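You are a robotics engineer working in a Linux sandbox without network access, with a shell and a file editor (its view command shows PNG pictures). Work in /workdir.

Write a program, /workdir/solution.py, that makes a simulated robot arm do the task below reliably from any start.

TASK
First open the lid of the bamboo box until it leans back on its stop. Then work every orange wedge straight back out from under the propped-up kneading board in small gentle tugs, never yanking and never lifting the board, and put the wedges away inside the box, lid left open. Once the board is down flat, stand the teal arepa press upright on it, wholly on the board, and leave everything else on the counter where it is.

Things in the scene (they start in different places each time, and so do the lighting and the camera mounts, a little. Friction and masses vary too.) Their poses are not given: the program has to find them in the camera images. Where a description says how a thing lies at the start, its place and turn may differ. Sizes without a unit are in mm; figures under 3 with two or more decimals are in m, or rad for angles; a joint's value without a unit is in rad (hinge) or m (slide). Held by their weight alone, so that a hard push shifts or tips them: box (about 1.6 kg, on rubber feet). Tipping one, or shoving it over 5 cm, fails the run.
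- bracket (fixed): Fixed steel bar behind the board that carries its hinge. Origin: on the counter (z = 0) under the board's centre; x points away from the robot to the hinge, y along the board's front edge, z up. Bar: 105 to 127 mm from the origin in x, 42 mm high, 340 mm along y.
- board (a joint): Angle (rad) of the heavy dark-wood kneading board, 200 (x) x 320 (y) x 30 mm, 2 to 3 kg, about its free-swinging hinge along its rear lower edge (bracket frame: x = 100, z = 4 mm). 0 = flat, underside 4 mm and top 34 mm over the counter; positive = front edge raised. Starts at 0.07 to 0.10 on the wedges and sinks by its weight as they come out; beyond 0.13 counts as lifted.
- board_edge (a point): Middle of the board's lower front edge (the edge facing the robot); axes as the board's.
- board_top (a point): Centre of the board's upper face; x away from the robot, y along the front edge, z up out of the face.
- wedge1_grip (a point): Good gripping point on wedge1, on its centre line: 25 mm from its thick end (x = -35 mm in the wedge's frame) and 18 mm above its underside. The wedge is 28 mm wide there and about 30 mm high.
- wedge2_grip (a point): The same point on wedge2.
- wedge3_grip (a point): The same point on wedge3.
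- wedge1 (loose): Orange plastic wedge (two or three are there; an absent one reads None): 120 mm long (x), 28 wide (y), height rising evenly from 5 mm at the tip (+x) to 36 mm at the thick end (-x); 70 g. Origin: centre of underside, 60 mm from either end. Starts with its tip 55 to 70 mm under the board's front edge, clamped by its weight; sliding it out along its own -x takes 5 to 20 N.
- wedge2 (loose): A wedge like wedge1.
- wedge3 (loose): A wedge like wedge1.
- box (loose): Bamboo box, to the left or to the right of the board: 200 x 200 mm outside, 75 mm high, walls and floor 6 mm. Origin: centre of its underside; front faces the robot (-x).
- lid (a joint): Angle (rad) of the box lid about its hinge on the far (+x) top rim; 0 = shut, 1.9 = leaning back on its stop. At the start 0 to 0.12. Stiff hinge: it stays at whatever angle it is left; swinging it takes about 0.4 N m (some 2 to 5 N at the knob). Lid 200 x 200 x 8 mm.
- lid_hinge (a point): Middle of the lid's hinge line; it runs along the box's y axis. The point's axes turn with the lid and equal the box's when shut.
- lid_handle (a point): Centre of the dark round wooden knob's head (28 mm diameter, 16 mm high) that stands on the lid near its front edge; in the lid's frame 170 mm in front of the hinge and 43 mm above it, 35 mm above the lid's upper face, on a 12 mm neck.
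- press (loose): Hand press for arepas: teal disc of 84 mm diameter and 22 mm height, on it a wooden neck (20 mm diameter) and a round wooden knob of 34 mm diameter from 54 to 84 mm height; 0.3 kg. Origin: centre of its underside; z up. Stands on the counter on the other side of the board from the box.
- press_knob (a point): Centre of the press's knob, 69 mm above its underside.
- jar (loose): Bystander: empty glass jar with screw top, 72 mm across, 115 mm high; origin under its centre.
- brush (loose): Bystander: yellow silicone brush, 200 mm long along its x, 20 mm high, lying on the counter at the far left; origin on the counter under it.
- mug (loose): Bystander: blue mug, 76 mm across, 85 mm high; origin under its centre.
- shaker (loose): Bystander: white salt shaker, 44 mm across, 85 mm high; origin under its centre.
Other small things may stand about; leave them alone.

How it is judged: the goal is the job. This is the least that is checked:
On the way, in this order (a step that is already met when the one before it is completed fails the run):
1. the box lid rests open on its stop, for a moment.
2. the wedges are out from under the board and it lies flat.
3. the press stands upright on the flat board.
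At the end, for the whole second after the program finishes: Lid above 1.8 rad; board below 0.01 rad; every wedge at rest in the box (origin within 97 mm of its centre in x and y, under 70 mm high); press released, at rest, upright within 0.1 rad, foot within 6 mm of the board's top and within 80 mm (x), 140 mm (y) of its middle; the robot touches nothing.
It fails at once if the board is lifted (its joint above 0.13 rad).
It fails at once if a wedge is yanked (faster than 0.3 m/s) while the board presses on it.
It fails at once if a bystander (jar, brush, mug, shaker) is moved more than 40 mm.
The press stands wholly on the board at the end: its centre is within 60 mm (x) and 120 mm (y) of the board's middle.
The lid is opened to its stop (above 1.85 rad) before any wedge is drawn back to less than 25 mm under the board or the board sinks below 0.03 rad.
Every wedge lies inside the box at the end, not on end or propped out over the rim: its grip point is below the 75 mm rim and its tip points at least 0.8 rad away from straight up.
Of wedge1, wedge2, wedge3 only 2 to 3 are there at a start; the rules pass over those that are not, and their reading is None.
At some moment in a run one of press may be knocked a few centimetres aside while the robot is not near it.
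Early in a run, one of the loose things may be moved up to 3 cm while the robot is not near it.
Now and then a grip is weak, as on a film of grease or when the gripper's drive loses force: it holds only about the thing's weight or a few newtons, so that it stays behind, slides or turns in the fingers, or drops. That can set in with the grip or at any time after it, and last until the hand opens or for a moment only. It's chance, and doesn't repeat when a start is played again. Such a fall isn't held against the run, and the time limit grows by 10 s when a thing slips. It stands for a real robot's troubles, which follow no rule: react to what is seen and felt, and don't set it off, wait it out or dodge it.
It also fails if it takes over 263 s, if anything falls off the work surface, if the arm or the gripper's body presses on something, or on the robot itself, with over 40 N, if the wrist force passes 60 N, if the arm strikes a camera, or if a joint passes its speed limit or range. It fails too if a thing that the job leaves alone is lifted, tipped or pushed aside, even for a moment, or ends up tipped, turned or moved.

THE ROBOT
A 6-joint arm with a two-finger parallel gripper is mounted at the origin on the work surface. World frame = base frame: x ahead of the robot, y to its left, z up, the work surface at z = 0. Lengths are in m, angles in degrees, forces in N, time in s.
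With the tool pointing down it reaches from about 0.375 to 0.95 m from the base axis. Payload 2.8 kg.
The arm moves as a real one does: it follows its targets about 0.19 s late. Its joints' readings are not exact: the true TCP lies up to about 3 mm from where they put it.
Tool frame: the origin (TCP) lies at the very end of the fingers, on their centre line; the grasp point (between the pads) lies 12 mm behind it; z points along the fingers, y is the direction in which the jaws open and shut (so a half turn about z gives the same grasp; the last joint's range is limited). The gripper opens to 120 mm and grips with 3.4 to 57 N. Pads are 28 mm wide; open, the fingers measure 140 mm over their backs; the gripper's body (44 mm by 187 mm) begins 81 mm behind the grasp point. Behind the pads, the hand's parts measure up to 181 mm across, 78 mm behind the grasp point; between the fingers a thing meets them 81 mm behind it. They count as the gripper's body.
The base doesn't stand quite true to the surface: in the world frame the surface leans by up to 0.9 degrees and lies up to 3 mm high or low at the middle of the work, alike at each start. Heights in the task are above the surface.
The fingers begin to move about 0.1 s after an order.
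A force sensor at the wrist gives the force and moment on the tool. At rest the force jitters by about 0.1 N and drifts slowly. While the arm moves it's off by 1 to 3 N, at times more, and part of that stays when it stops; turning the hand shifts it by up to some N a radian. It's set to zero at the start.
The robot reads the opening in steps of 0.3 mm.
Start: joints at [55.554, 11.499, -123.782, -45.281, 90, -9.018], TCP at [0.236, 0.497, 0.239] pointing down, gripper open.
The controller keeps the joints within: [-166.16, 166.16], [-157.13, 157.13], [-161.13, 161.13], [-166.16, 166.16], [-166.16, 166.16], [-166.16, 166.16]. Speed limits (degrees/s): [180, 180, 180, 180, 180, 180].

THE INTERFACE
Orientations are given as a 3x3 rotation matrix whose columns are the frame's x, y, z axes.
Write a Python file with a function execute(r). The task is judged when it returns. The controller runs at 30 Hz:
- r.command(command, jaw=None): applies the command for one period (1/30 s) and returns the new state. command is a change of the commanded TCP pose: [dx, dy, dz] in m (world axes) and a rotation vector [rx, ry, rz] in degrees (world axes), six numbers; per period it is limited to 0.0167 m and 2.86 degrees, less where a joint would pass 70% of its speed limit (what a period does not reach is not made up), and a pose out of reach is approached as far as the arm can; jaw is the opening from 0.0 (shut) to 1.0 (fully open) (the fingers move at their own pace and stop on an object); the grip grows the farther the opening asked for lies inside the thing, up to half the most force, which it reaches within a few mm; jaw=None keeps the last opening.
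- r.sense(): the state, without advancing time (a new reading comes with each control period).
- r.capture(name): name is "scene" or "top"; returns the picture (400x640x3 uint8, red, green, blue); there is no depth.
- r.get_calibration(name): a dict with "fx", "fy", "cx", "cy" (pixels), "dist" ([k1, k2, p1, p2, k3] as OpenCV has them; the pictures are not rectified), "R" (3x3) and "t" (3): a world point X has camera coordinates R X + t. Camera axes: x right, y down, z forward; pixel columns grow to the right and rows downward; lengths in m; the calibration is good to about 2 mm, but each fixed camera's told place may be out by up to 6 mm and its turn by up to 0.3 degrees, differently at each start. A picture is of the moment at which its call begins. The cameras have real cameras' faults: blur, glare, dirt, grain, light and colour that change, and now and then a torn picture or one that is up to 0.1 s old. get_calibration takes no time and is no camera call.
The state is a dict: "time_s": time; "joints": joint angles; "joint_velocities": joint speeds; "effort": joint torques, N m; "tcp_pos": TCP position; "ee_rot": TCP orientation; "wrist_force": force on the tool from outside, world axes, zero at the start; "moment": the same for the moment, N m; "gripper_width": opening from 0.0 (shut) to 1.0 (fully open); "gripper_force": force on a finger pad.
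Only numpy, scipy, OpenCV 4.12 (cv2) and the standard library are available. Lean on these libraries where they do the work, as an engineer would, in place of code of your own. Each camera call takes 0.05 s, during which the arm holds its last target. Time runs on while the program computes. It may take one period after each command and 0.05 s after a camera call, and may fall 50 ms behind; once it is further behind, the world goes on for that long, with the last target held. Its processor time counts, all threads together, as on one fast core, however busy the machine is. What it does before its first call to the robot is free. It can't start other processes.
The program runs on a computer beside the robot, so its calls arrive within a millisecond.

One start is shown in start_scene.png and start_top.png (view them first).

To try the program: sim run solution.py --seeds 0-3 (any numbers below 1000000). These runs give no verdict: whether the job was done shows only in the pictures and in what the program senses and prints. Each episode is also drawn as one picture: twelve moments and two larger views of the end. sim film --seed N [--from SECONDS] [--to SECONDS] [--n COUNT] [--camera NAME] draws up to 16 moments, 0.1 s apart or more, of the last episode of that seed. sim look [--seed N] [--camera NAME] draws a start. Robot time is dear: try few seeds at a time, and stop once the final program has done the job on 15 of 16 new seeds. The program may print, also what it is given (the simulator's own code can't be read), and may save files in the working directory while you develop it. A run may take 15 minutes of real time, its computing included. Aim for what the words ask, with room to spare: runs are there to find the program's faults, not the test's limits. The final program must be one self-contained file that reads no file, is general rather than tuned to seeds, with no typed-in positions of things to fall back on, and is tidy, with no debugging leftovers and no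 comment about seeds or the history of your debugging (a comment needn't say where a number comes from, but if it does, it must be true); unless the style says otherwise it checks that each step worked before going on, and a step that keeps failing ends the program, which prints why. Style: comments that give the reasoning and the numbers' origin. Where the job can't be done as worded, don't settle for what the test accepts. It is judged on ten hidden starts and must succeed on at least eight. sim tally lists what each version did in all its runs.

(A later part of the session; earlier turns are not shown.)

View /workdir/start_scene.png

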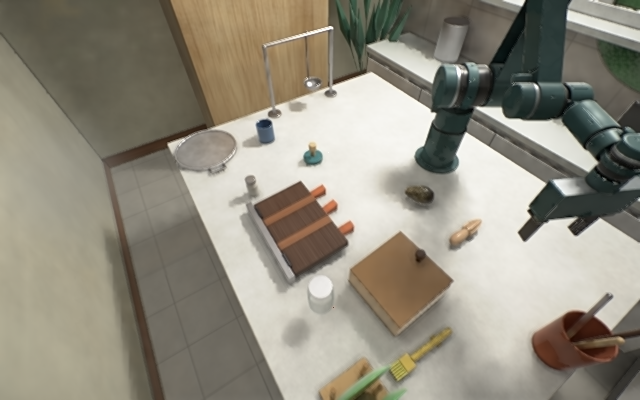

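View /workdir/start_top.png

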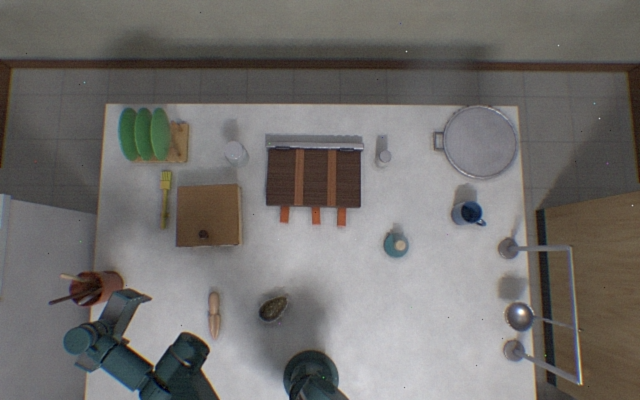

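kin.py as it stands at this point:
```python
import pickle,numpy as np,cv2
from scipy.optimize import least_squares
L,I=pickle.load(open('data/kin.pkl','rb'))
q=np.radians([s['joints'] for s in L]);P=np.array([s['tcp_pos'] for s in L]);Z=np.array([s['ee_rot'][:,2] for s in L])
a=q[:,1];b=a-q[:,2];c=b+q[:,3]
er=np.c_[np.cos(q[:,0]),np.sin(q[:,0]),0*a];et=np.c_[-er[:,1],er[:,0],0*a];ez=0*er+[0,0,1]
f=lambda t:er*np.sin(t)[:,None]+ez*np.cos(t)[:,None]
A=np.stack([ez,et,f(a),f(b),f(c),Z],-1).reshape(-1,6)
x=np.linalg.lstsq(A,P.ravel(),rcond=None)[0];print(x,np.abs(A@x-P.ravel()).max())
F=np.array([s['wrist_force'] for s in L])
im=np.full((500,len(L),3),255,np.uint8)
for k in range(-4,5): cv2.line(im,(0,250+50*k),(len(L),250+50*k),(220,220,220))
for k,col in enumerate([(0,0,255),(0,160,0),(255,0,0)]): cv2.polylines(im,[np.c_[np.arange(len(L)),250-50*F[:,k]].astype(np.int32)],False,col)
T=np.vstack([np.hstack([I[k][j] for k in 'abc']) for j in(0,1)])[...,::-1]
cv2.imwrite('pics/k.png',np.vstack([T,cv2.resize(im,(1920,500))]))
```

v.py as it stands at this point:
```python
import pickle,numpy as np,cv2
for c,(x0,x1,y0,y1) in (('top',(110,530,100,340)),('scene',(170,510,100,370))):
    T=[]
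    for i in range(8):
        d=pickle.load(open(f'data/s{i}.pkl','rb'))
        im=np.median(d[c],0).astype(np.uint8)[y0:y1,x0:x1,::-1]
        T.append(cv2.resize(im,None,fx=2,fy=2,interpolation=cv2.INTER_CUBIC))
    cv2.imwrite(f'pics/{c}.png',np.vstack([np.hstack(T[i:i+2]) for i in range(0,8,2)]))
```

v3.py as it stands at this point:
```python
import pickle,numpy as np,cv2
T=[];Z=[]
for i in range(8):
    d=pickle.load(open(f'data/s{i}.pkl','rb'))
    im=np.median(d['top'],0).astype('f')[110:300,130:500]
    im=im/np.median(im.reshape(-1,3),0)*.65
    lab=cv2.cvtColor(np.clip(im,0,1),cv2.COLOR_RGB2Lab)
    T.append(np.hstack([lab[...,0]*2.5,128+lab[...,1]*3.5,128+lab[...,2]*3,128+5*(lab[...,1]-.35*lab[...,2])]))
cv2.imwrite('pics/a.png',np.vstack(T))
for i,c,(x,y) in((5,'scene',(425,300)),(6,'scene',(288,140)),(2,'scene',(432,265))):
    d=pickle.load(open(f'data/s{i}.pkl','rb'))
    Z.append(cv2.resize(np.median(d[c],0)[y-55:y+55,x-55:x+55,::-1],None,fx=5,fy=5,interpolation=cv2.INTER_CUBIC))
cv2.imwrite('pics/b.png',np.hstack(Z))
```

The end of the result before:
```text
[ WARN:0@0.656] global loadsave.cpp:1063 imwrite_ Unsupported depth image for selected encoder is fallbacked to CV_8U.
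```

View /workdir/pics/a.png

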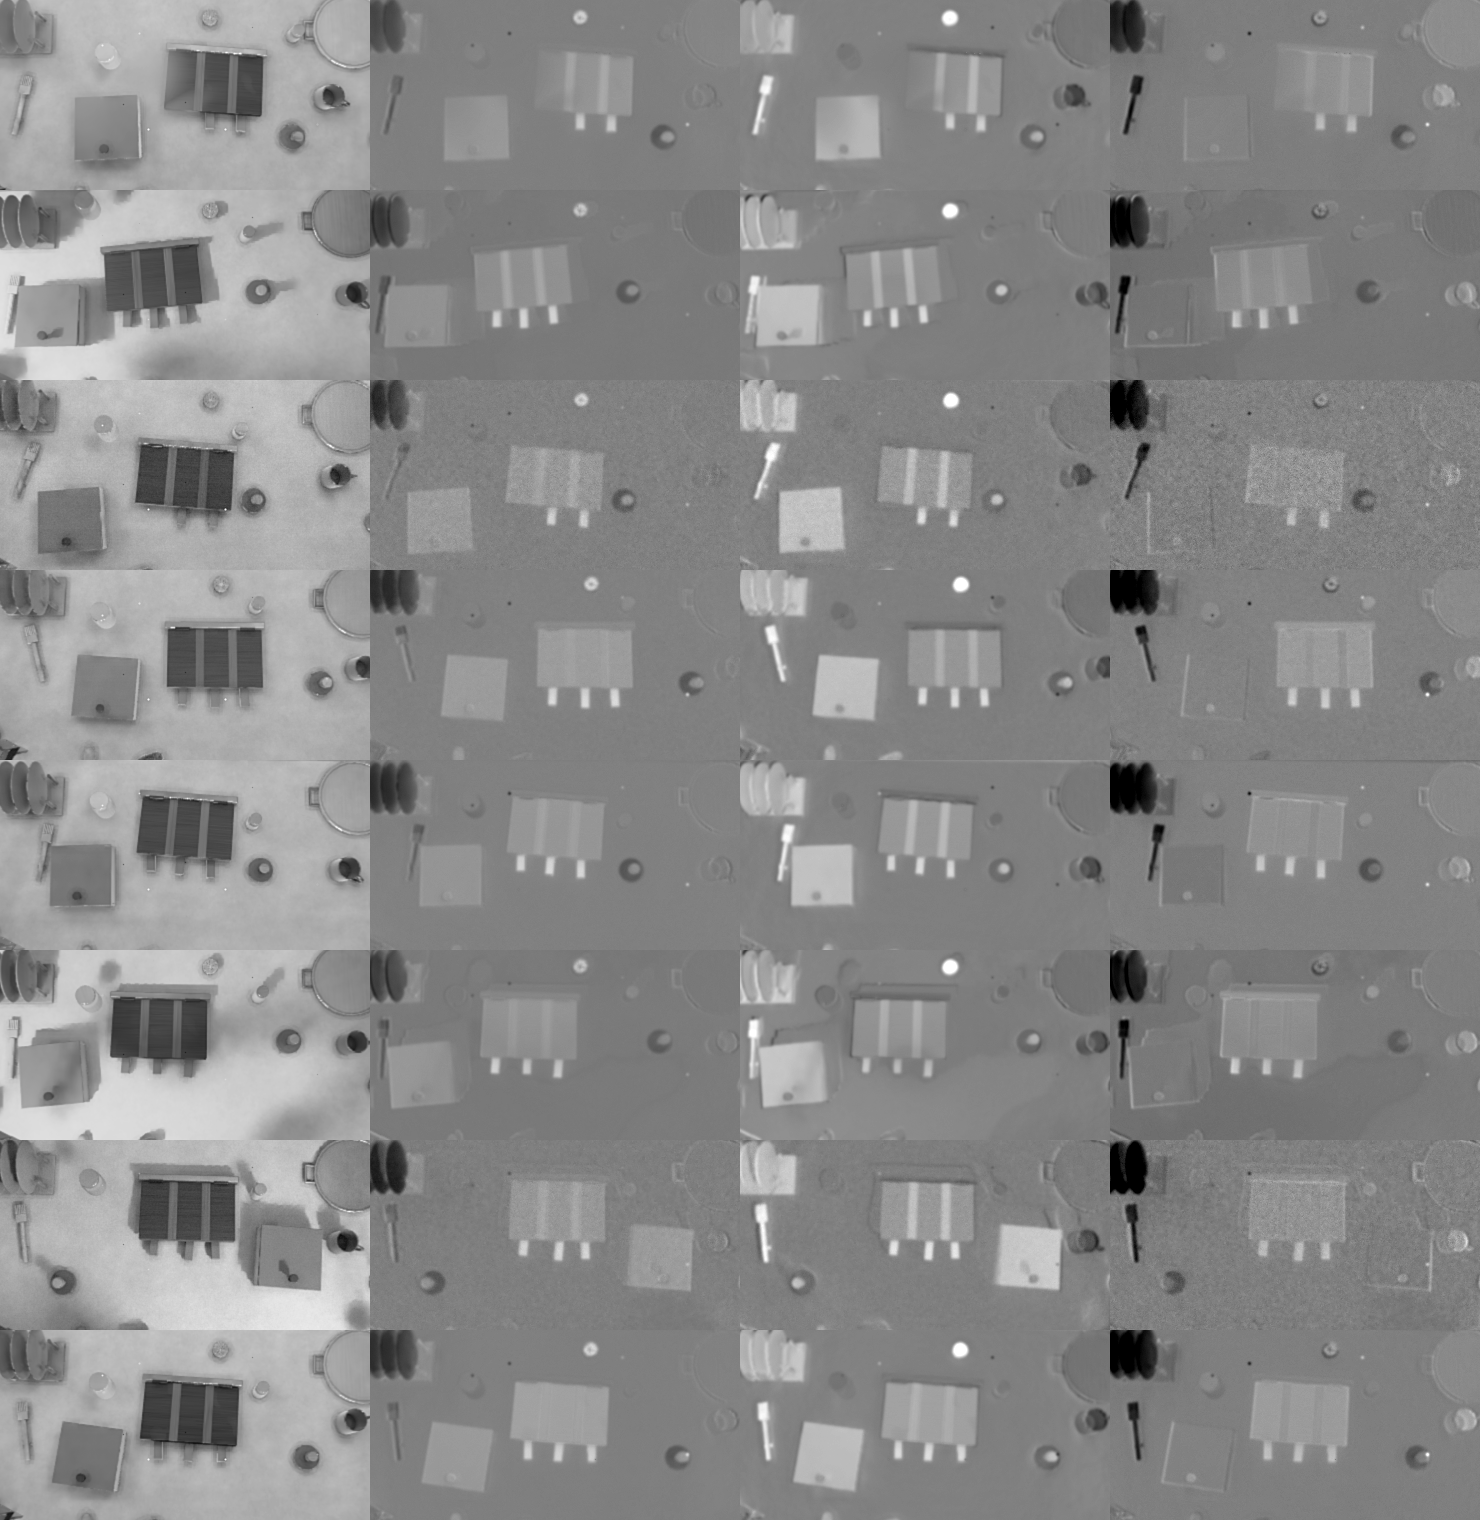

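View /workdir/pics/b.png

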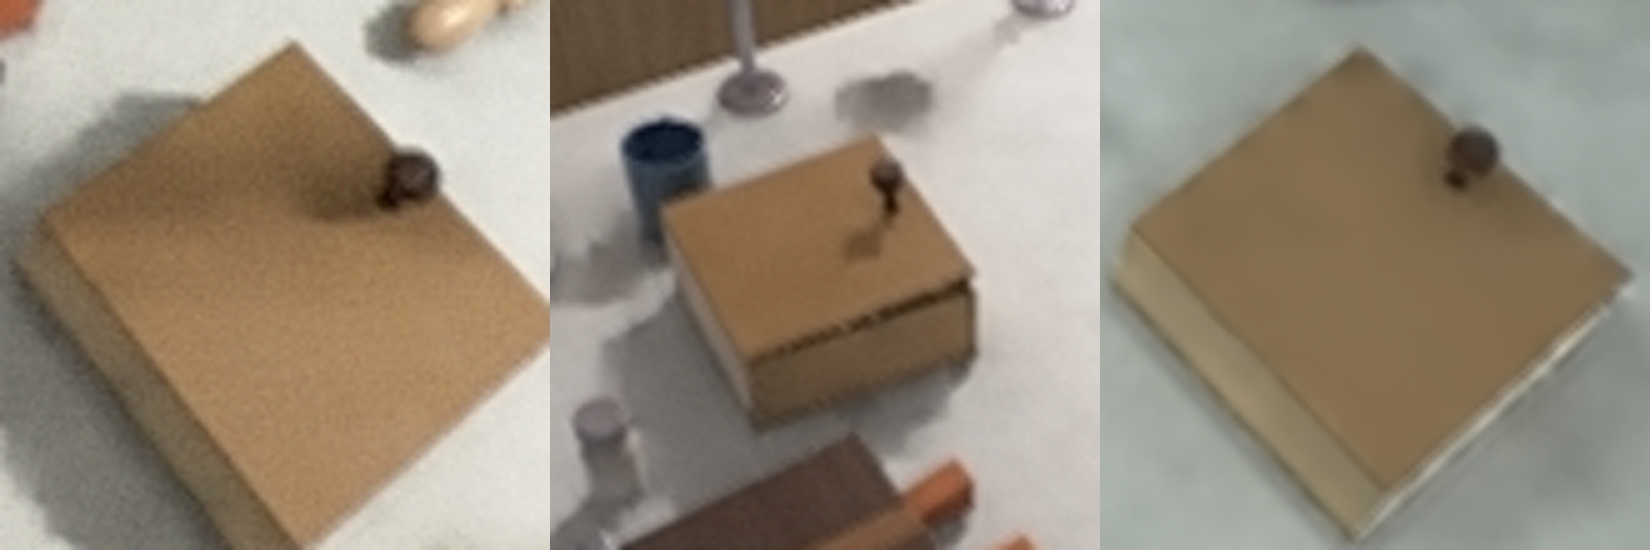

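```bash
cd /workdir; cat > part_vision.py <<'E'
"""Open the box, tug the wedges out and stow them, stand the press on the board.

Each step is a loop of look, act, look again, so a slipped grip or a thing that was
moved is simply found anew. Poses come from fitting the known shapes to their outlines
in both cameras; the last millimetres come from the wrist force.

Units are m, rad, N and s. Sizes are the task sheet's unless marked as measured.
"""
from collections import namedtuple
from itertools import product

import cv2
import numpy as np
from scipy import ndimage, optimize
from scipy.spatial.transform import Rotation

UP = np.array([0.0, 0.0, 1.0])


class Failure(Exception):
    """A step cannot be done; the message says why."""


# ---------------------------------------------------------------- shapes

def cuboid(xs, ys, zs):
    return np.array(list(product(xs, ys, zs)), float)


def cylinder(radius, zs):
    turn = np.linspace(0, 2 * np.pi, 16, endpoint=False)
    return np.array([(radius * np.cos(a), radius * np.sin(a), z) for a in turn for z in zs])


BOARD_HINGE = np.array([0.100, 0, 0.004])
BOARD_SLAB = cuboid((-0.200, 0), (-0.160, 0.160), (0, 0.030))     # from its hinge
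BOARD_FRONT, BOARD_TOP = -0.100, 0.034
BOARD_PROPPED = 0.085                                             # middle of 0.07 to 0.10
BRACKET_BAR = cuboid((0.105, 0.127), (-0.170, 0.170), (0, 0.042))
BOX_RIM, BOX_FLOOR = 0.075, 0.006
BOX_BODY = cuboid((-0.100, 0.100), (-0.100, 0.100), (0, BOX_RIM))
LID_HINGE = np.array([0.100, 0, BOX_RIM])
LID_SLAB = cuboid((-0.200, 0), (-0.100, 0.100), (0, 0.008))       # from its hinge
LID_KNOB = np.array([-0.170, 0, 0.043])                           # from its hinge
LID_KNOB_WIDTH, LID_STOP = 0.028, 1.9
WEDGE_HALF, WEDGE_WIDTH = 0.060, 0.028
WEDGE_BODY = np.vstack([cuboid([-WEDGE_HALF], (-0.014, 0.014), (0, 0.036)),
                        cuboid([WEDGE_HALF], (-0.014, 0.014), (0, 0.005))])
PRESS_DISC = cylinder(0.042, (0, 0.022))
PRESS_KNOB = cylinder(0.017, (0.054, 0.084))
PRESS_KNOB_WIDTH, PRESS_KNOB_HEIGHT = 0.034, 0.069


def rot_z(angle):
    return cv2.Rodrigues(np.array([0.0, 0.0, angle]))[0]


def rot_y(angle):
    return cv2.Rodrigues(np.array([0.0, angle, 0.0]))[0]


class Pose(namedtuple("Pose", "x y z yaw hinge", defaults=(0.0, 0.0, 0.0))):
    """A thing's origin and turn, and the angle of its hinged part if it has one."""

    @property
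    def axes(self):
        """Its x, y and z directions, as rows."""
        return rot_z(self.yaw).T

    def world(self, points):
        return np.asarray(points) @ self.axes + self[:3]

    def local(self, points):
        return (np.asarray(points) - self[:3]) @ self.axes.T


def board_solids(board):
    return [board.world(BOARD_SLAB @ rot_y(board.hinge).T + BOARD_HINGE)]


def on_lid(box, points):
    return box.world(points @ rot_y(box.hinge).T + LID_HINGE)


def box_solids(box):
    return [box.world(BOX_BODY), on_lid(box, LID_SLAB)]


def wedge_solids(wedge):
    return [wedge.world(WEDGE_BODY)]


# ---------------------------------------------------------------- vision

# Weights on (L*, a*, b*) that make each thing stand out. Shadows change mostly L*,
# so only the board, which is much darker than any shadow, uses it.
DARK_WOOD = (-0.4, 1.0, 0.3)
BAMBOO = (0.0, 0.5, 1.0)
ORANGE = (0.0, 1.0, -0.2)
TEAL = (0.0, -1.0, -0.3)

# The plan view: the counter in front of the parked arm, in cells of 2 mm
# (a pixel of the top camera covers about 3.3 mm).
CELL = 0.002
PLAN = np.stack(np.meshgrid(np.arange(0.26, 0.84, CELL), np.arange(-0.56, 0.56, CELL), [0.0],
                            indexing="ij"), -1)[:, :, 0]


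class Camera:
    """A fixed camera and its latest picture, in Lab colour."""

    def __init__(self, robot, name):
        self.robot, self.name = robot, name
        cal = robot.get_calibration(name)
        self.matrix = np.array([[cal["fx"], 0, cal["cx"]], [0, cal["fy"], cal["cy"]], [0, 0, 1]])
        self.rvec = cv2.Rodrigues(np.array(cal["R"], float))[0]
        self.tvec, self.dist = np.array(cal["t"], float), np.array(cal["dist"], float)
        self.bias = np.zeros(3)     # where it sees a thing minus where the thing is
        self.lab = None

    def shoot(self):
        # The median of five drops a torn picture and most of the grain.
        rgb = np.median([self.robot.capture(self.name) for _ in range(5)], axis=0)
        # The counter is grey and fills most of the plan: it sets white balance and exposure.
        counter = self.project(PLAN[::10, ::10]).astype(np.float32)
        grey = np.median(cv2.remap(rgb, counter, None, cv2.INTER_NEAREST), axis=(0, 1))
        self.lab = cv2.cvtColor(np.clip(0.65 * rgb / grey, 0, 1).astype(np.float32),
                                cv2.COLOR_RGB2Lab)

    def project(self, points):
        pixels = cv2.projectPoints(points.reshape(-1, 3) + self.bias, self.rvec, self.tvec,
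                                   self.matrix, self.dist)[0]
        return pixels.reshape(points.shape[:-1] + (2,))

    def channel(self, colour):
        return cv2.GaussianBlur(self.lab @ np.float32(colour), (0, 0), 0.7)

    def plan(self, colour, height):
        """The picture resampled on PLAN, true to scale for things at this height."""
        pixels = self.project(PLAN + height * UP).astype(np.float32)
        return cv2.remap(self.channel(colour), pixels, None, cv2.INTER_LINEAR)

    def silhouette(self, solid):
        """Corners, sides and outward normals of a convex solid's outline, in pixels."""
        corners = cv2.convexHull(self.project(solid).astype(np.float32))[:, 0].astype(float)
        sides = np.roll(corners, -1, axis=0) - corners
        normals = sides[:, ::-1] * (1, -1) / np.linalg.norm(sides, axis=1, keepdims=True)
        return corners, sides, normals

    def contrast(self, image, solids, hidden_by=()):
        """Inside minus outside value of image, summed along the solids' joint outline."""
        shapes = [self.silhouette(s) for s in [*solids, *hidden_by]]
        along = (np.arange(12) + 0.5) / 12
        total = 0.0
        for i, (corners, sides, normals) in enumerate(shapes[:len(solids)]):
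            edge = corners + along[:, None, None] * sides
            inner, outer = edge - 1.2 * normals, edge + 1.2 * normals   # about the blur's width
            weight = np.linalg.norm(sides, axis=1) / len(along)
            for others, _, facing in shapes[:i] + shapes[i + 1:]:
                weight = weight * np.any(outer @ facing.T > np.sum(others * facing, 1), axis=-1)
            inside, outside = (ndimage.map_coordinates(image, [p[..., 1], p[..., 0]], order=1)
                               for p in (inner, outer))
            total += np.sum(weight * (inside - outside))
        return total


def fit(cameras, colour, solids_of, guesses, free, hidden_by=()):
    """Refine the free fields of the best guess until its outline matches the pictures."""
    images = [camera.channel(colour) for camera in cameras]

    def score(pose):
        solids = solids_of(pose)
        return sum(c.contrast(image, solids, hidden_by) for c, image in zip(cameras, images))

    start, names = max(guesses, key=score), free.split()
    # One unit of search is about a pixel: 4 mm, or 0.03 rad.
    unit = np.array([0.004 if name in ("x", "y", "z") else 0.03 for name in names])

    def varied(steps):
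        return start._replace(**{n: getattr(start, n) + d for n, d in zip(names, steps * unit)})

    simplex = np.vstack([np.zeros(len(names)), np.eye(len(names))])
    best = optimize.minimize(lambda steps: -score(varied(steps)), simplex[0], method="Nelder-Mead",
                             options=dict(initial_simplex=simplex, xatol=0.05, fatol=1, maxfev=200))
    return varied(best.x), -best.fun


def find_patch(plan, covers, reach, yaws, what):
    """Where a flat shape, given as covers(x, y), correlates best with a plan view."""
    half = round(reach / CELL)
    x, y = CELL * np.mgrid[-half:half + 1, -half:half + 1]
    padded = np.pad(plan, half, constant_values=np.median(plan))
    matches = []
    for yaw in yaws:
        shape = covers(x * np.cos(yaw) + y * np.sin(yaw), y * np.cos(yaw) - x * np.sin(yaw))
        match = cv2.matchTemplate(padded, np.float32(shape), cv2.TM_CCOEFF_NORMED)
        _, quality, _, (col, row) = cv2.minMaxLoc(match)
        matches.append((quality, Pose(*PLAN[row, col], yaw)))
    quality, pose = max(matches)
    print('match', what, round(quality, 2))  #DBG
    if quality < 0.5:
        raise Failure(f"cannot see the {what}")
    return pose


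# Box and board face the robot; their turn is searched to 0.4 rad either way.
FACING = np.linspace(-0.4, 0.4, 11)

# Wedges still under the board, wedges lying free, and the orange plan points inside the box.
Wedges = namedtuple("Wedges", "stuck loose stowed")


class Scene:
    """What is known of the counter, from the two cameras."""

    def __init__(self, robot):
        self.cameras = self.top, self.side = Camera(robot, "top"), Camera(robot, "scene")
        self.shoot()
        self.board = self.find_board()
        self.box = find_patch(self.top.plan(BAMBOO, BOX_RIM),
                              lambda x, y: (abs(x) < 0.1) & (abs(y) < 0.1), 0.135, FACING, "box")
        self.track_box()

    def shoot(self):
        for camera in self.cameras:
            camera.shoot()

    def find_board(self):
        """Find the board, and use it, being fixed, to make the two cameras agree."""
        guess = find_patch(self.top.plan(DARK_WOOD, BOARD_TOP),
                           lambda x, y: (abs(x) < 0.1) & (abs(y) < 0.16), 0.19, FACING, "board")
        guess = guess._replace(hinge=BOARD_PROPPED)
        seen = []
        for camera in self.cameras:
            # The bar hides the rear edge; it is drawn 10 mm thicker to cover the hinge gap too.
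            for _ in range(2):
                bar = guess.world(np.vstack([BRACKET_BAR, BRACKET_BAR - (0.010, 0, 0)]))
                guess, _ = fit([camera], DARK_WOOD, board_solids, [guess], "x y yaw", [bar])
            seen.append(guess)
        # The cameras' errors are independent and alike in size, so the mean is the best guess.
        board = Pose(*np.mean(seen, axis=0))
        for camera, pose in zip(self.cameras, seen):
            camera.bias = np.subtract(pose[:3], board[:3])
        print('board', np.round(board, 3), np.round(np.subtract(*seen), 4))  #DBG
        return board

    def track_box(self):
        """Update the box's pose and lid angle, allowing for a shift of 3 cm."""
        shifts = np.arange(-0.032, 0.033, 0.008)
        box = self.box
        for _ in range(2):
            guesses = [box._replace(hinge=angle) for angle in np.arange(0, 1.96, 0.05)]
            box, _ = fit(self.cameras, BAMBOO, box_solids, guesses + [self.box], "hinge")
            guesses = [b._replace(x=b.x + dx, y=b.y + dy)
                       for b, dx, dy in product((box, self.box), shifts, shifts)]
            box, _ = fit(self.cameras, BAMBOO, box_solids, guesses, "x y yaw hinge")
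        self.box = box
        print('box', np.round(box, 4))  #DBG

    def track_board(self):
        guesses = [self.board._replace(hinge=angle) for angle in np.arange(0, 0.11, 0.02)]
        self.board, _ = fit(self.cameras, DARK_WOOD, board_solids, guesses, "hinge",
                            [self.board.world(BRACKET_BAR)])
        print('board angle', round(self.board.hinge, 3))  #DBG

    def over_board(self, points, margin=0.0):
        return np.all(abs(self.board.local(points)[..., :2]) < np.add((0.1, 0.16), margin), -1)

    def over_box(self, points, margin=0.0):
        return np.all(abs(self.box.local(points)[..., :2]) < 0.1 + margin, -1)

    def find_wedges(self):
        orange = self.top.plan(ORANGE, 0.025)
        # Board and box are reddish too, so their own level is taken off. Measured: a wedge
        # stands some 20 units above its background, the board's stripes about 4.
        for over in (self.over_board, self.over_box):
            orange[over(PLAN, 0.004)] -= max(0, np.percentile(orange[over(PLAN)], 35))
        mask = ndimage.binary_opening(ndimage.gaussian_filter(orange, 1) > 8, np.ones((5, 5)))
        mask &= self.board.local(PLAN)[..., 0] < BOARD_HINGE[0]
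        labels, count = ndimage.label(mask)
        stuck, loose, stowed = [], [], [np.empty((0, 3))]
        for label in range(1, count + 1):
            blob = PLAN[labels == label]
            if len(blob) * CELL ** 2 < 0.5 * 0.050 * WEDGE_WIDTH:   # half the least that shows
                continue
            axis = np.linalg.eigh(np.cov(blob.T))[1][:, -1]
            length = np.ptp(blob @ axis)
            at_edge = self.over_board(blob, 0.004).any() and not self.over_board(blob.mean(0))
            if self.over_box(blob).all():
                stowed.append(blob)
            elif at_edge and (length < 0.090 or abs(axis @ self.board.axes[0]) > 0.9):
                stuck.append(self.fit_stuck_wedge(blob))
            elif length > 0.075:        # shorter orange things are not wedges
                loose.append(self.fit_loose_wedge(blob.mean(0), np.arctan2(axis[1], axis[0])))
        return Wedges(stuck, loose, np.vstack(stowed))

    def fit_stuck_wedge(self, blob):
        spots = self.board.local(blob)
        thick_end = self.board.world([spots[:, 0].min(), spots[:, 1].mean(), 0])
        guess = Pose(*(thick_end + WEDGE_HALF * self.board.axes[0]), self.board.yaw)
        return fit(self.cameras, ORANGE, wedge_solids, [guess], "x y yaw",
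                   board_solids(self.board))[0]

    def fit_loose_wedge(self, centre, yaw):
        """The oblique camera tells the thick end from the tip."""
        height = BOARD_TOP if self.over_board(centre) else 0.0
        fits = [fit(self.cameras, ORANGE, wedge_solids, [Pose(*centre[:2], height, turn)],
                    "x y yaw", box_solids(self.box)) for turn in (yaw, yaw + np.pi)]
        print('loose', [(np.round(p, 3), round(s)) for p, s in fits])  #DBG
        return max(fits, key=lambda found: found[1])[0]

    def find_press(self):
        """The press's pose; fails unless its knob shows where an upright press has it."""
        # The knob hides part of the disc; closing that hole leaves a plain teal circle.
        teal = ndimage.grey_closing(np.maximum(self.top.plan(TEAL, 0.022), 2), size=19)
        guess = find_patch(teal, lambda x, y: np.hypot(x, y) < 0.042, 0.06, [0.0], "press")
        if self.over_board(guess[:3]):
            guess = guess._replace(z=BOARD_TOP)
        shifts = (-0.008, 0, 0.008)
        guesses = [guess._replace(x=guess.x + dx, y=guess.y + dy) for dx in shifts for dy in shifts]
        press, sc = fit([self.top], TEAL, lambda p: [p.world(PRESS_DISC)], guesses, "x y")
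        knob, sk = fit(self.cameras, BAMBOO, lambda p: [p.world(PRESS_KNOB)], [press], "x y")
        print('press', np.round(press, 4), round(sc), np.round(np.subtract(knob, press)[:2], 4), round(sk))  #DBG
        return press
E
cat > tv.py <<'E'
import pickle,sys,time,itertools
from part_vision import *
class R:
    def __init__(s,d): s.d=d;s.i={c:itertools.cycle(d[c]) for c in('top','scene')}
    def capture(s,c): return next(s.i[c])
    def get_calibration(s,c): return s.d['c'+c]
T=[]
for i in range(8):
    d=pickle.load(open(f'data/s{i}.pkl','rb'));print('==',i);t=time.process_time()
    s=Scene(R(d));t1=time.process_time();w=s.find_wedges();p=s.find_press();s.track_board()
    print([(np.round(s.board.local(x[:3])[:2],3),round(x.yaw-s.board.yaw,3)) for x in w.stuck],w.loose,len(w.stowed),t1-t,time.process_time()-t1)
    row=[]
    for c,(x0,x1,y0,y1) in zip(s.cameras,((135,475,130,290),(210,500,105,370))):
        im=cv2.resize(np.median(d[c.name],0).astype(np.uint8)[...,::-1],None,fx=4,fy=4,interpolation=cv2.INTER_CUBIC)
        for so in board_solids(s.board)+box_solids(s.box)+[x.world(WEDGE_BODY) for x in w.stuck]+[p.world(PRESS_DISC),p.world(PRESS_KNOB),on_lid(s.box,cylinder(.014,(-.008,.008))+LID_KNOB)]:
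            cv2.polylines(im,[np.int32((c.silhouette(so)[0]*4+1.5)*16)],True,(0,255,0),1,cv2.LINE_AA,4)
        im=im[y0*4:y1*4,x0*4:x1*4];row.append(cv2.resize(im,(im.shape[1]*560//im.shape[0],560),interpolation=cv2.INTER_AREA))
    T.append(np.hstack(row))
cv2.imwrite('pics/a.png',np.vstack([T[i] for i in (0,1,6)]))
E
python3 tv.py
cat >> kin.py <<'E'
C=np.array([s['cp'] for s in L]);v=np.diff(C,axis=0)[100:1350];u=np.diff(P,axis=0)[100:1350]
A=np.stack([np.roll(v,k,0) for k in range(14)],-1)[20:].reshape(-1,14)
print(np.linalg.solve(A.T@A+1e-6*np.eye(14),A.T@u[20:].ravel()).round(2))
w=np.array([s['gripper_width'] for s in L]);print(w[:45].round(2))
E
python3 kin.py
```

View /workdir/pics/a.png

```text
== 0
match board 0.82
board [ 0.618 -0.117  0.    -0.076  0.085] [ 0.01    0.0043  0.     -0.0047  0.    ]
match box 0.91
box [ 0.4707  0.2301  0.      0.0313 -0.0061]
match press 0.91
press [ 0.4388 -0.3814  0.      0.      0.    ] 513 [-0.0003  0.0062] 873
board angle 0.077
[] [] 0 1.0344716010000001 0.226239101
== 1
match board 0.78
board [0.47  0.466 0.    0.004 0.085] [ 0.0281 -0.0319  0.      0.0111  0.    ]
match box 0.94
box [ 0.4722  0.4708  0.      0.0486 -0.0684]
match press 0.93
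press [ 0.5411 -0.2387  0.      0.      0.    ] 445 [-0.0017  0.0024] 735
board angle 0.085
[] [] 0 0.7827270930000001 0.2742611049999999
== 2
match board 0.87
board [ 0.579 -0.014  0.    -0.058  0.085] [ 0.0104 -0.0103  0.      0.0025  0.    ]
match box 0.95
box [0.4245 0.3531 0.     0.083  0.0182]
match press 0.94
press [ 0.5014 -0.2522  0.      0.      0.    ] 486 [0.0001 0.0033] 980
board angle 0.078
[] [] 0 1.2096094989999995 0.28376795600000015
== 3
match board 0.81
board [ 0.591 -0.088  0.     0.012  0.085] [ 0.0026 -0.0075  0.     -0.0047  0.    ]
match box 0.96
box [ 0.479   0.2677  0.     -0.0467 -0.0085]
match press 0.84
press [ 0.5138 -0.4594  0.      0.      0.    ] 455 [-0.0026  0.0083] 911
board angle 0.081
[] [] 0 1.0482239279999996 0.23522018900000052
== 4
match board 0.81
board [ 0.681 -0.     0.    -0.067  0.085] [ 0.0061 -0.0019  0.     -0.0078  0.    ]
match box 0.86
box [ 0.5074  0.3398  0.      0.0383 -0.0291]
match press 0.95
press [ 0.5367 -0.2583  0.      0.      0.    ] 559 [0.     0.0021] 808
board angle 0.079
[] [] 0 1.1417914349999991 0.33023411599999974
== 5
match board 0.83
board [ 0.63   0.069  0.    -0.034  0.085] [-0.001   0.0021  0.     -0.0107  0.    ]
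match box 0.82
box [ 0.4788  0.4146  0.      0.0946 -0.0107]
match press 0.9
press [ 0.5845 -0.3772  0.      0.      0.    ] 396 [-0.0009  0.0058] 804
board angle 0.077
[(array([-0.093,  0.113]), np.float64(0.035))] [] 0 1.0639858560000004 0.26766374800000037
== 6
match board 0.81
board [ 0.673 -0.026  0.    -0.017  0.085] [-0.0023 -0.003   0.     -0.0083  0.    ]
match box 0.95
box [ 0.5159 -0.3589  0.     -0.0693 -0.0449]
match press 0.85
press [0.423  0.3948 0.     0.     0.    ] 461 [ 0.0007 -0.0057] 1079
board angle 0.09
[] [] 0 1.2136862940000004 0.32660530699999946
== 7
match board 0.86
board [ 0.619 -0.007  0.    -0.047  0.085] [ 0.0029 -0.0044  0.     -0.0001  0.    ]
match box 0.96
box [ 0.4642  0.3154  0.     -0.1097 -0.0328]
match press 0.89
press [ 0.4847 -0.4071  0.      0.      0.    ] 498 [-0.0022  0.0087] 968
board angle 0.08
[] [] 0 0.8665204939999995 0.24932078600000018
[0.32986 0.08623 0.41934 0.36902 0.19995 0.24006] 8.326672684688674e-16
[ 0.03 -0.07  0.04  0.12  0.19  0.21  0.28  0.2   0.04 -0.03 -0.04 -0.03
 -0.09  0.13]
[1.   1.   1.   0.97 0.92 0.85 0.78 0.7  0.63 0.55 0.47 0.39 0.31 0.23
 0.15 0.08 0.04 0.02 0.01 0.   0.   0.   0.   0.   0.   0.   0.   0.
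 0.   0.   0.   0.   0.   0.   0.   0.   0.   0.   0.   0.   0.   0.
 0.   0.   0.  ]
```

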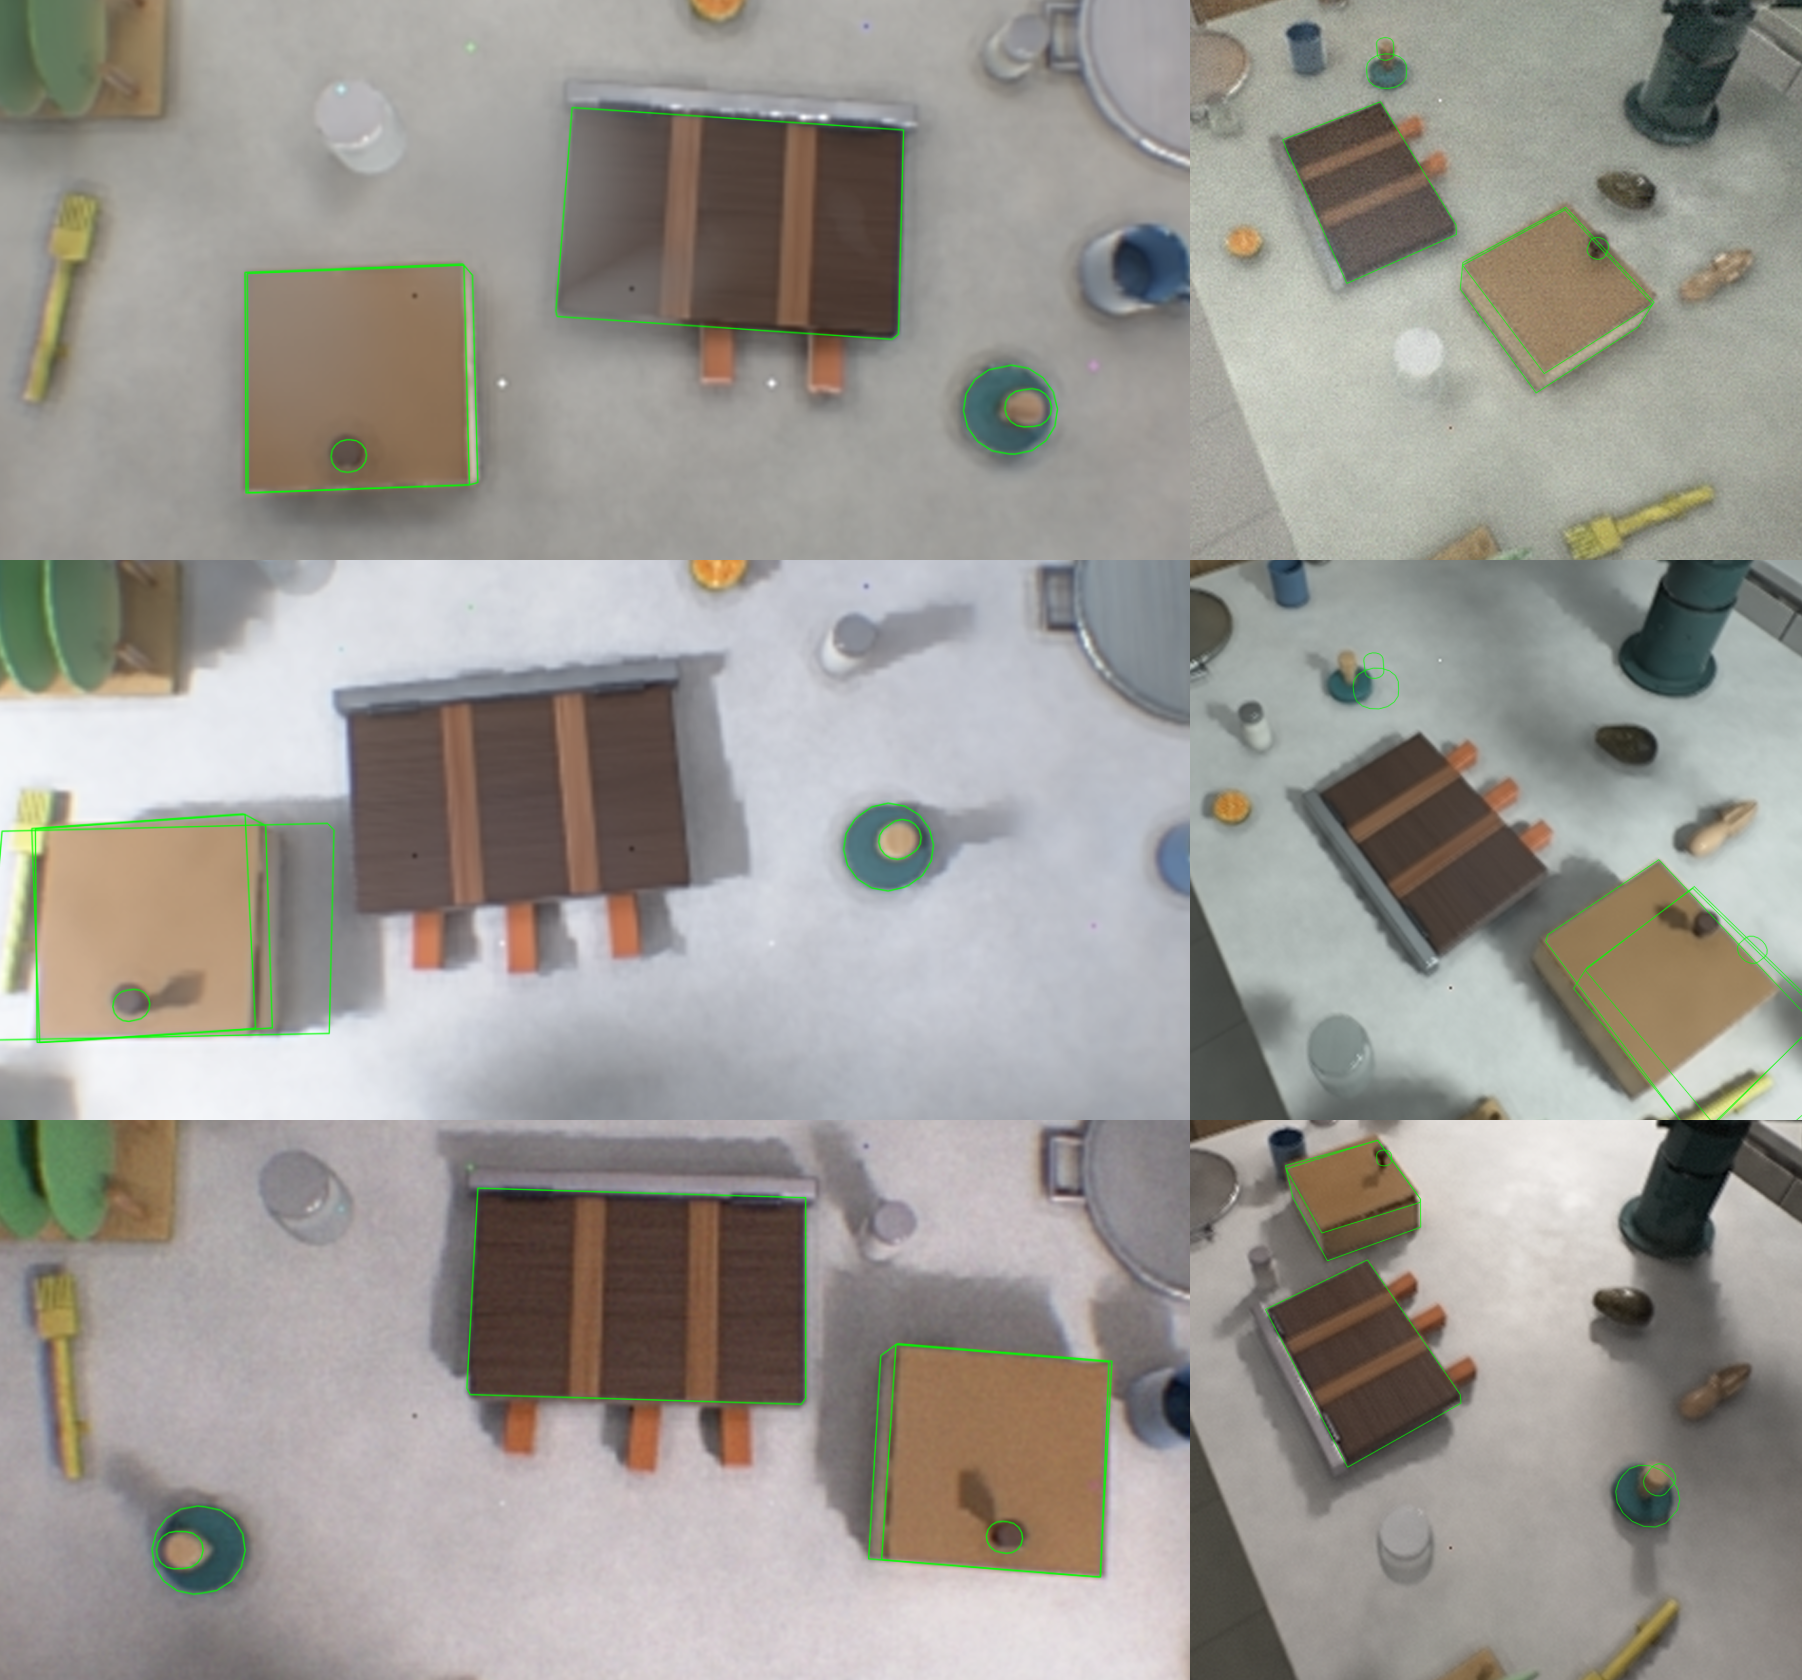

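```bash
cd /workdir; python3 - <<'E'
s=open('part_vision.py').read()
s=s.replace('''            for others, _, facing in shapes[:i] + shapes[i + 1:]:
                weight = weight * np.any(outer @ facing.T > np.sum(others * facing, 1), axis=-1)
''','''            for j, (others, _, facing) in enumerate(shapes):
                if j != i:
                    # An edge fades out inside another shape; two that coincide count half each.
                    clear = np.max(edge @ facing.T - np.sum(others * facing, axis=1), axis=-1)
                    weight = weight * np.clip(clear + (0.5 if j < len(solids) else -1.0), 0, 1)
''')
s=s.replace('''        self.board = self.find_board()
        self.box = find_patch(self.top.plan(BAMBOO, BOX_RIM),
                              lambda x, y: (abs(x) < 0.1) & (abs(y) < 0.1), 0.135, FACING, "box")
''','''        self.box = find_patch(self.top.plan(BAMBOO, BOX_RIM),
                              lambda x, y: (abs(x) < 0.1) & (abs(y) < 0.1), 0.135, FACING, "box")
        self.board = self.find_board()
''')
s=s.replace('''        guess = find_patch(self.top.plan(DARK_WOOD, BOARD_TOP),
                           lambda x, y: (abs(x) < 0.1) & (abs(y) < 0.16), 0.19, FACING, "board")
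''','''        dark = self.top.plan(DARK_WOOD, BOARD_TOP)
        dark[self.over_box(PLAN, 0.02)] = np.median(dark)    # box plus shadow has the board's shape
        guess = find_patch(dark, lambda x, y: (abs(x) < 0.1) & (abs(y) < 0.16), 0.19, FACING, "board")
''')
s=s.replace("self.over_board(blob, 0.004).any()","self.over_board(blob, 0.010).any()")
open('part_vision.py','w').write(s)
E
python3 tv.py | grep -v -e match -e press
```

View /workdir/pics/a.png

```text
== 0
board [ 0.618 -0.117  0.    -0.076  0.085] [ 0.0097  0.004   0.     -0.0055  0.    ]
box [0.4709 0.2314 0.     0.0316 0.0789]
board angle 0.082
[(array([-0.091, -0.099]), np.float64(0.027)), (array([-0.091,  0.005]), np.float64(0.034))] [] 0 1.1316249919999999 0.3069202310000003
== 1
board [0.61  0.105 0.    0.07  0.085] [-0.0056  0.0038  0.     -0.0015  0.    ]
box [ 0.4872  0.4342  0.     -0.0067  0.0859]
board angle 0.076
[(array([-0.109,  0.008]), np.float64(0.008)), (array([-0.095,  0.096]), np.float64(-0.04)), (array([-0.102, -0.092]), np.float64(0.016))] [] 0 0.8754292619999999 0.44021496500000046
== 2
board [ 0.579 -0.014  0.    -0.058  0.085] [ 0.0105 -0.0102  0.      0.0033  0.    ]
box [0.425  0.3519 0.     0.0894 0.0584]
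board angle 0.075
[(array([-0.102, -0.108]), np.float64(-0.014)), (array([-0.103,  0.   ]), np.float64(-0.05))] [] 0 1.0330167119999993 0.40369645300000023
== 3
board [ 0.592 -0.087  0.     0.015  0.085] [ 0.0022 -0.0076  0.     -0.0089  0.    ]
box [ 0.4797  0.2683  0.     -0.0496 -0.0047]
board angle 0.081
[(array([-0.11 , -0.003]), np.float64(0.017)), (array([-0.106, -0.104]), np.float64(0.022)), (array([-0.103,  0.106]), np.float64(-0.021))] [] 0 1.0701728 0.2996095419999998
== 4
board [ 0.681  0.     0.    -0.065  0.085] [ 0.0056 -0.0021  0.     -0.007   0.    ]
box [ 0.508   0.3394  0.      0.0424 -0.0196]
board angle 0.082
[(array([-0.106, -0.095]), np.float64(0.027)), (array([-0.1 ,  0.01]), np.float64(-0.002)), (array([-0.099,  0.114]), np.float64(0.088))] [] 0 1.1681815770000012 0.38959915599999917
== 5
board [ 0.63   0.069  0.    -0.033  0.085] [-0.0014  0.0026  0.     -0.0142  0.    ]
box [ 0.4787  0.4147  0.      0.0955 -0.0103]
board angle 0.074
[(array([-0.101, -0.1  ]), np.float64(-0.051)), (array([-0.091,  0.006]), np.float64(-0.003)), (array([-0.091,  0.112]), np.float64(-0.011))] [] 0 0.8789773940000014 0.38458984499999893
== 6
board [ 0.673 -0.026  0.    -0.01   0.085] [-0.0033 -0.0031  0.     -0.0203  0.    ]
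box [ 0.5165 -0.3567  0.     -0.0757  0.0084]
board angle 0.088
[(array([-0.109, -0.01 ]), np.float64(-0.059)), (array([-0.1  , -0.097]), np.float64(-0.005)), (array([-0.093,  0.11 ]), np.float64(-0.045))] [] 0 1.0990462969999992 0.40459140599999976
== 7
board [ 0.618 -0.007  0.    -0.045  0.085] [ 0.0029 -0.0042  0.     -0.003   0.    ]
box [ 0.4643  0.3164  0.     -0.1128 -0.2849]
board angle 0.078
[(array([-0.092, -0.114]), np.float64(0.04)), (array([-0.1  , -0.004]), np.float64(0.006)), (array([-0.1  ,  0.101]), np.float64(0.091))] [] 0 1.0442391840000003 0.39008548199999993
```

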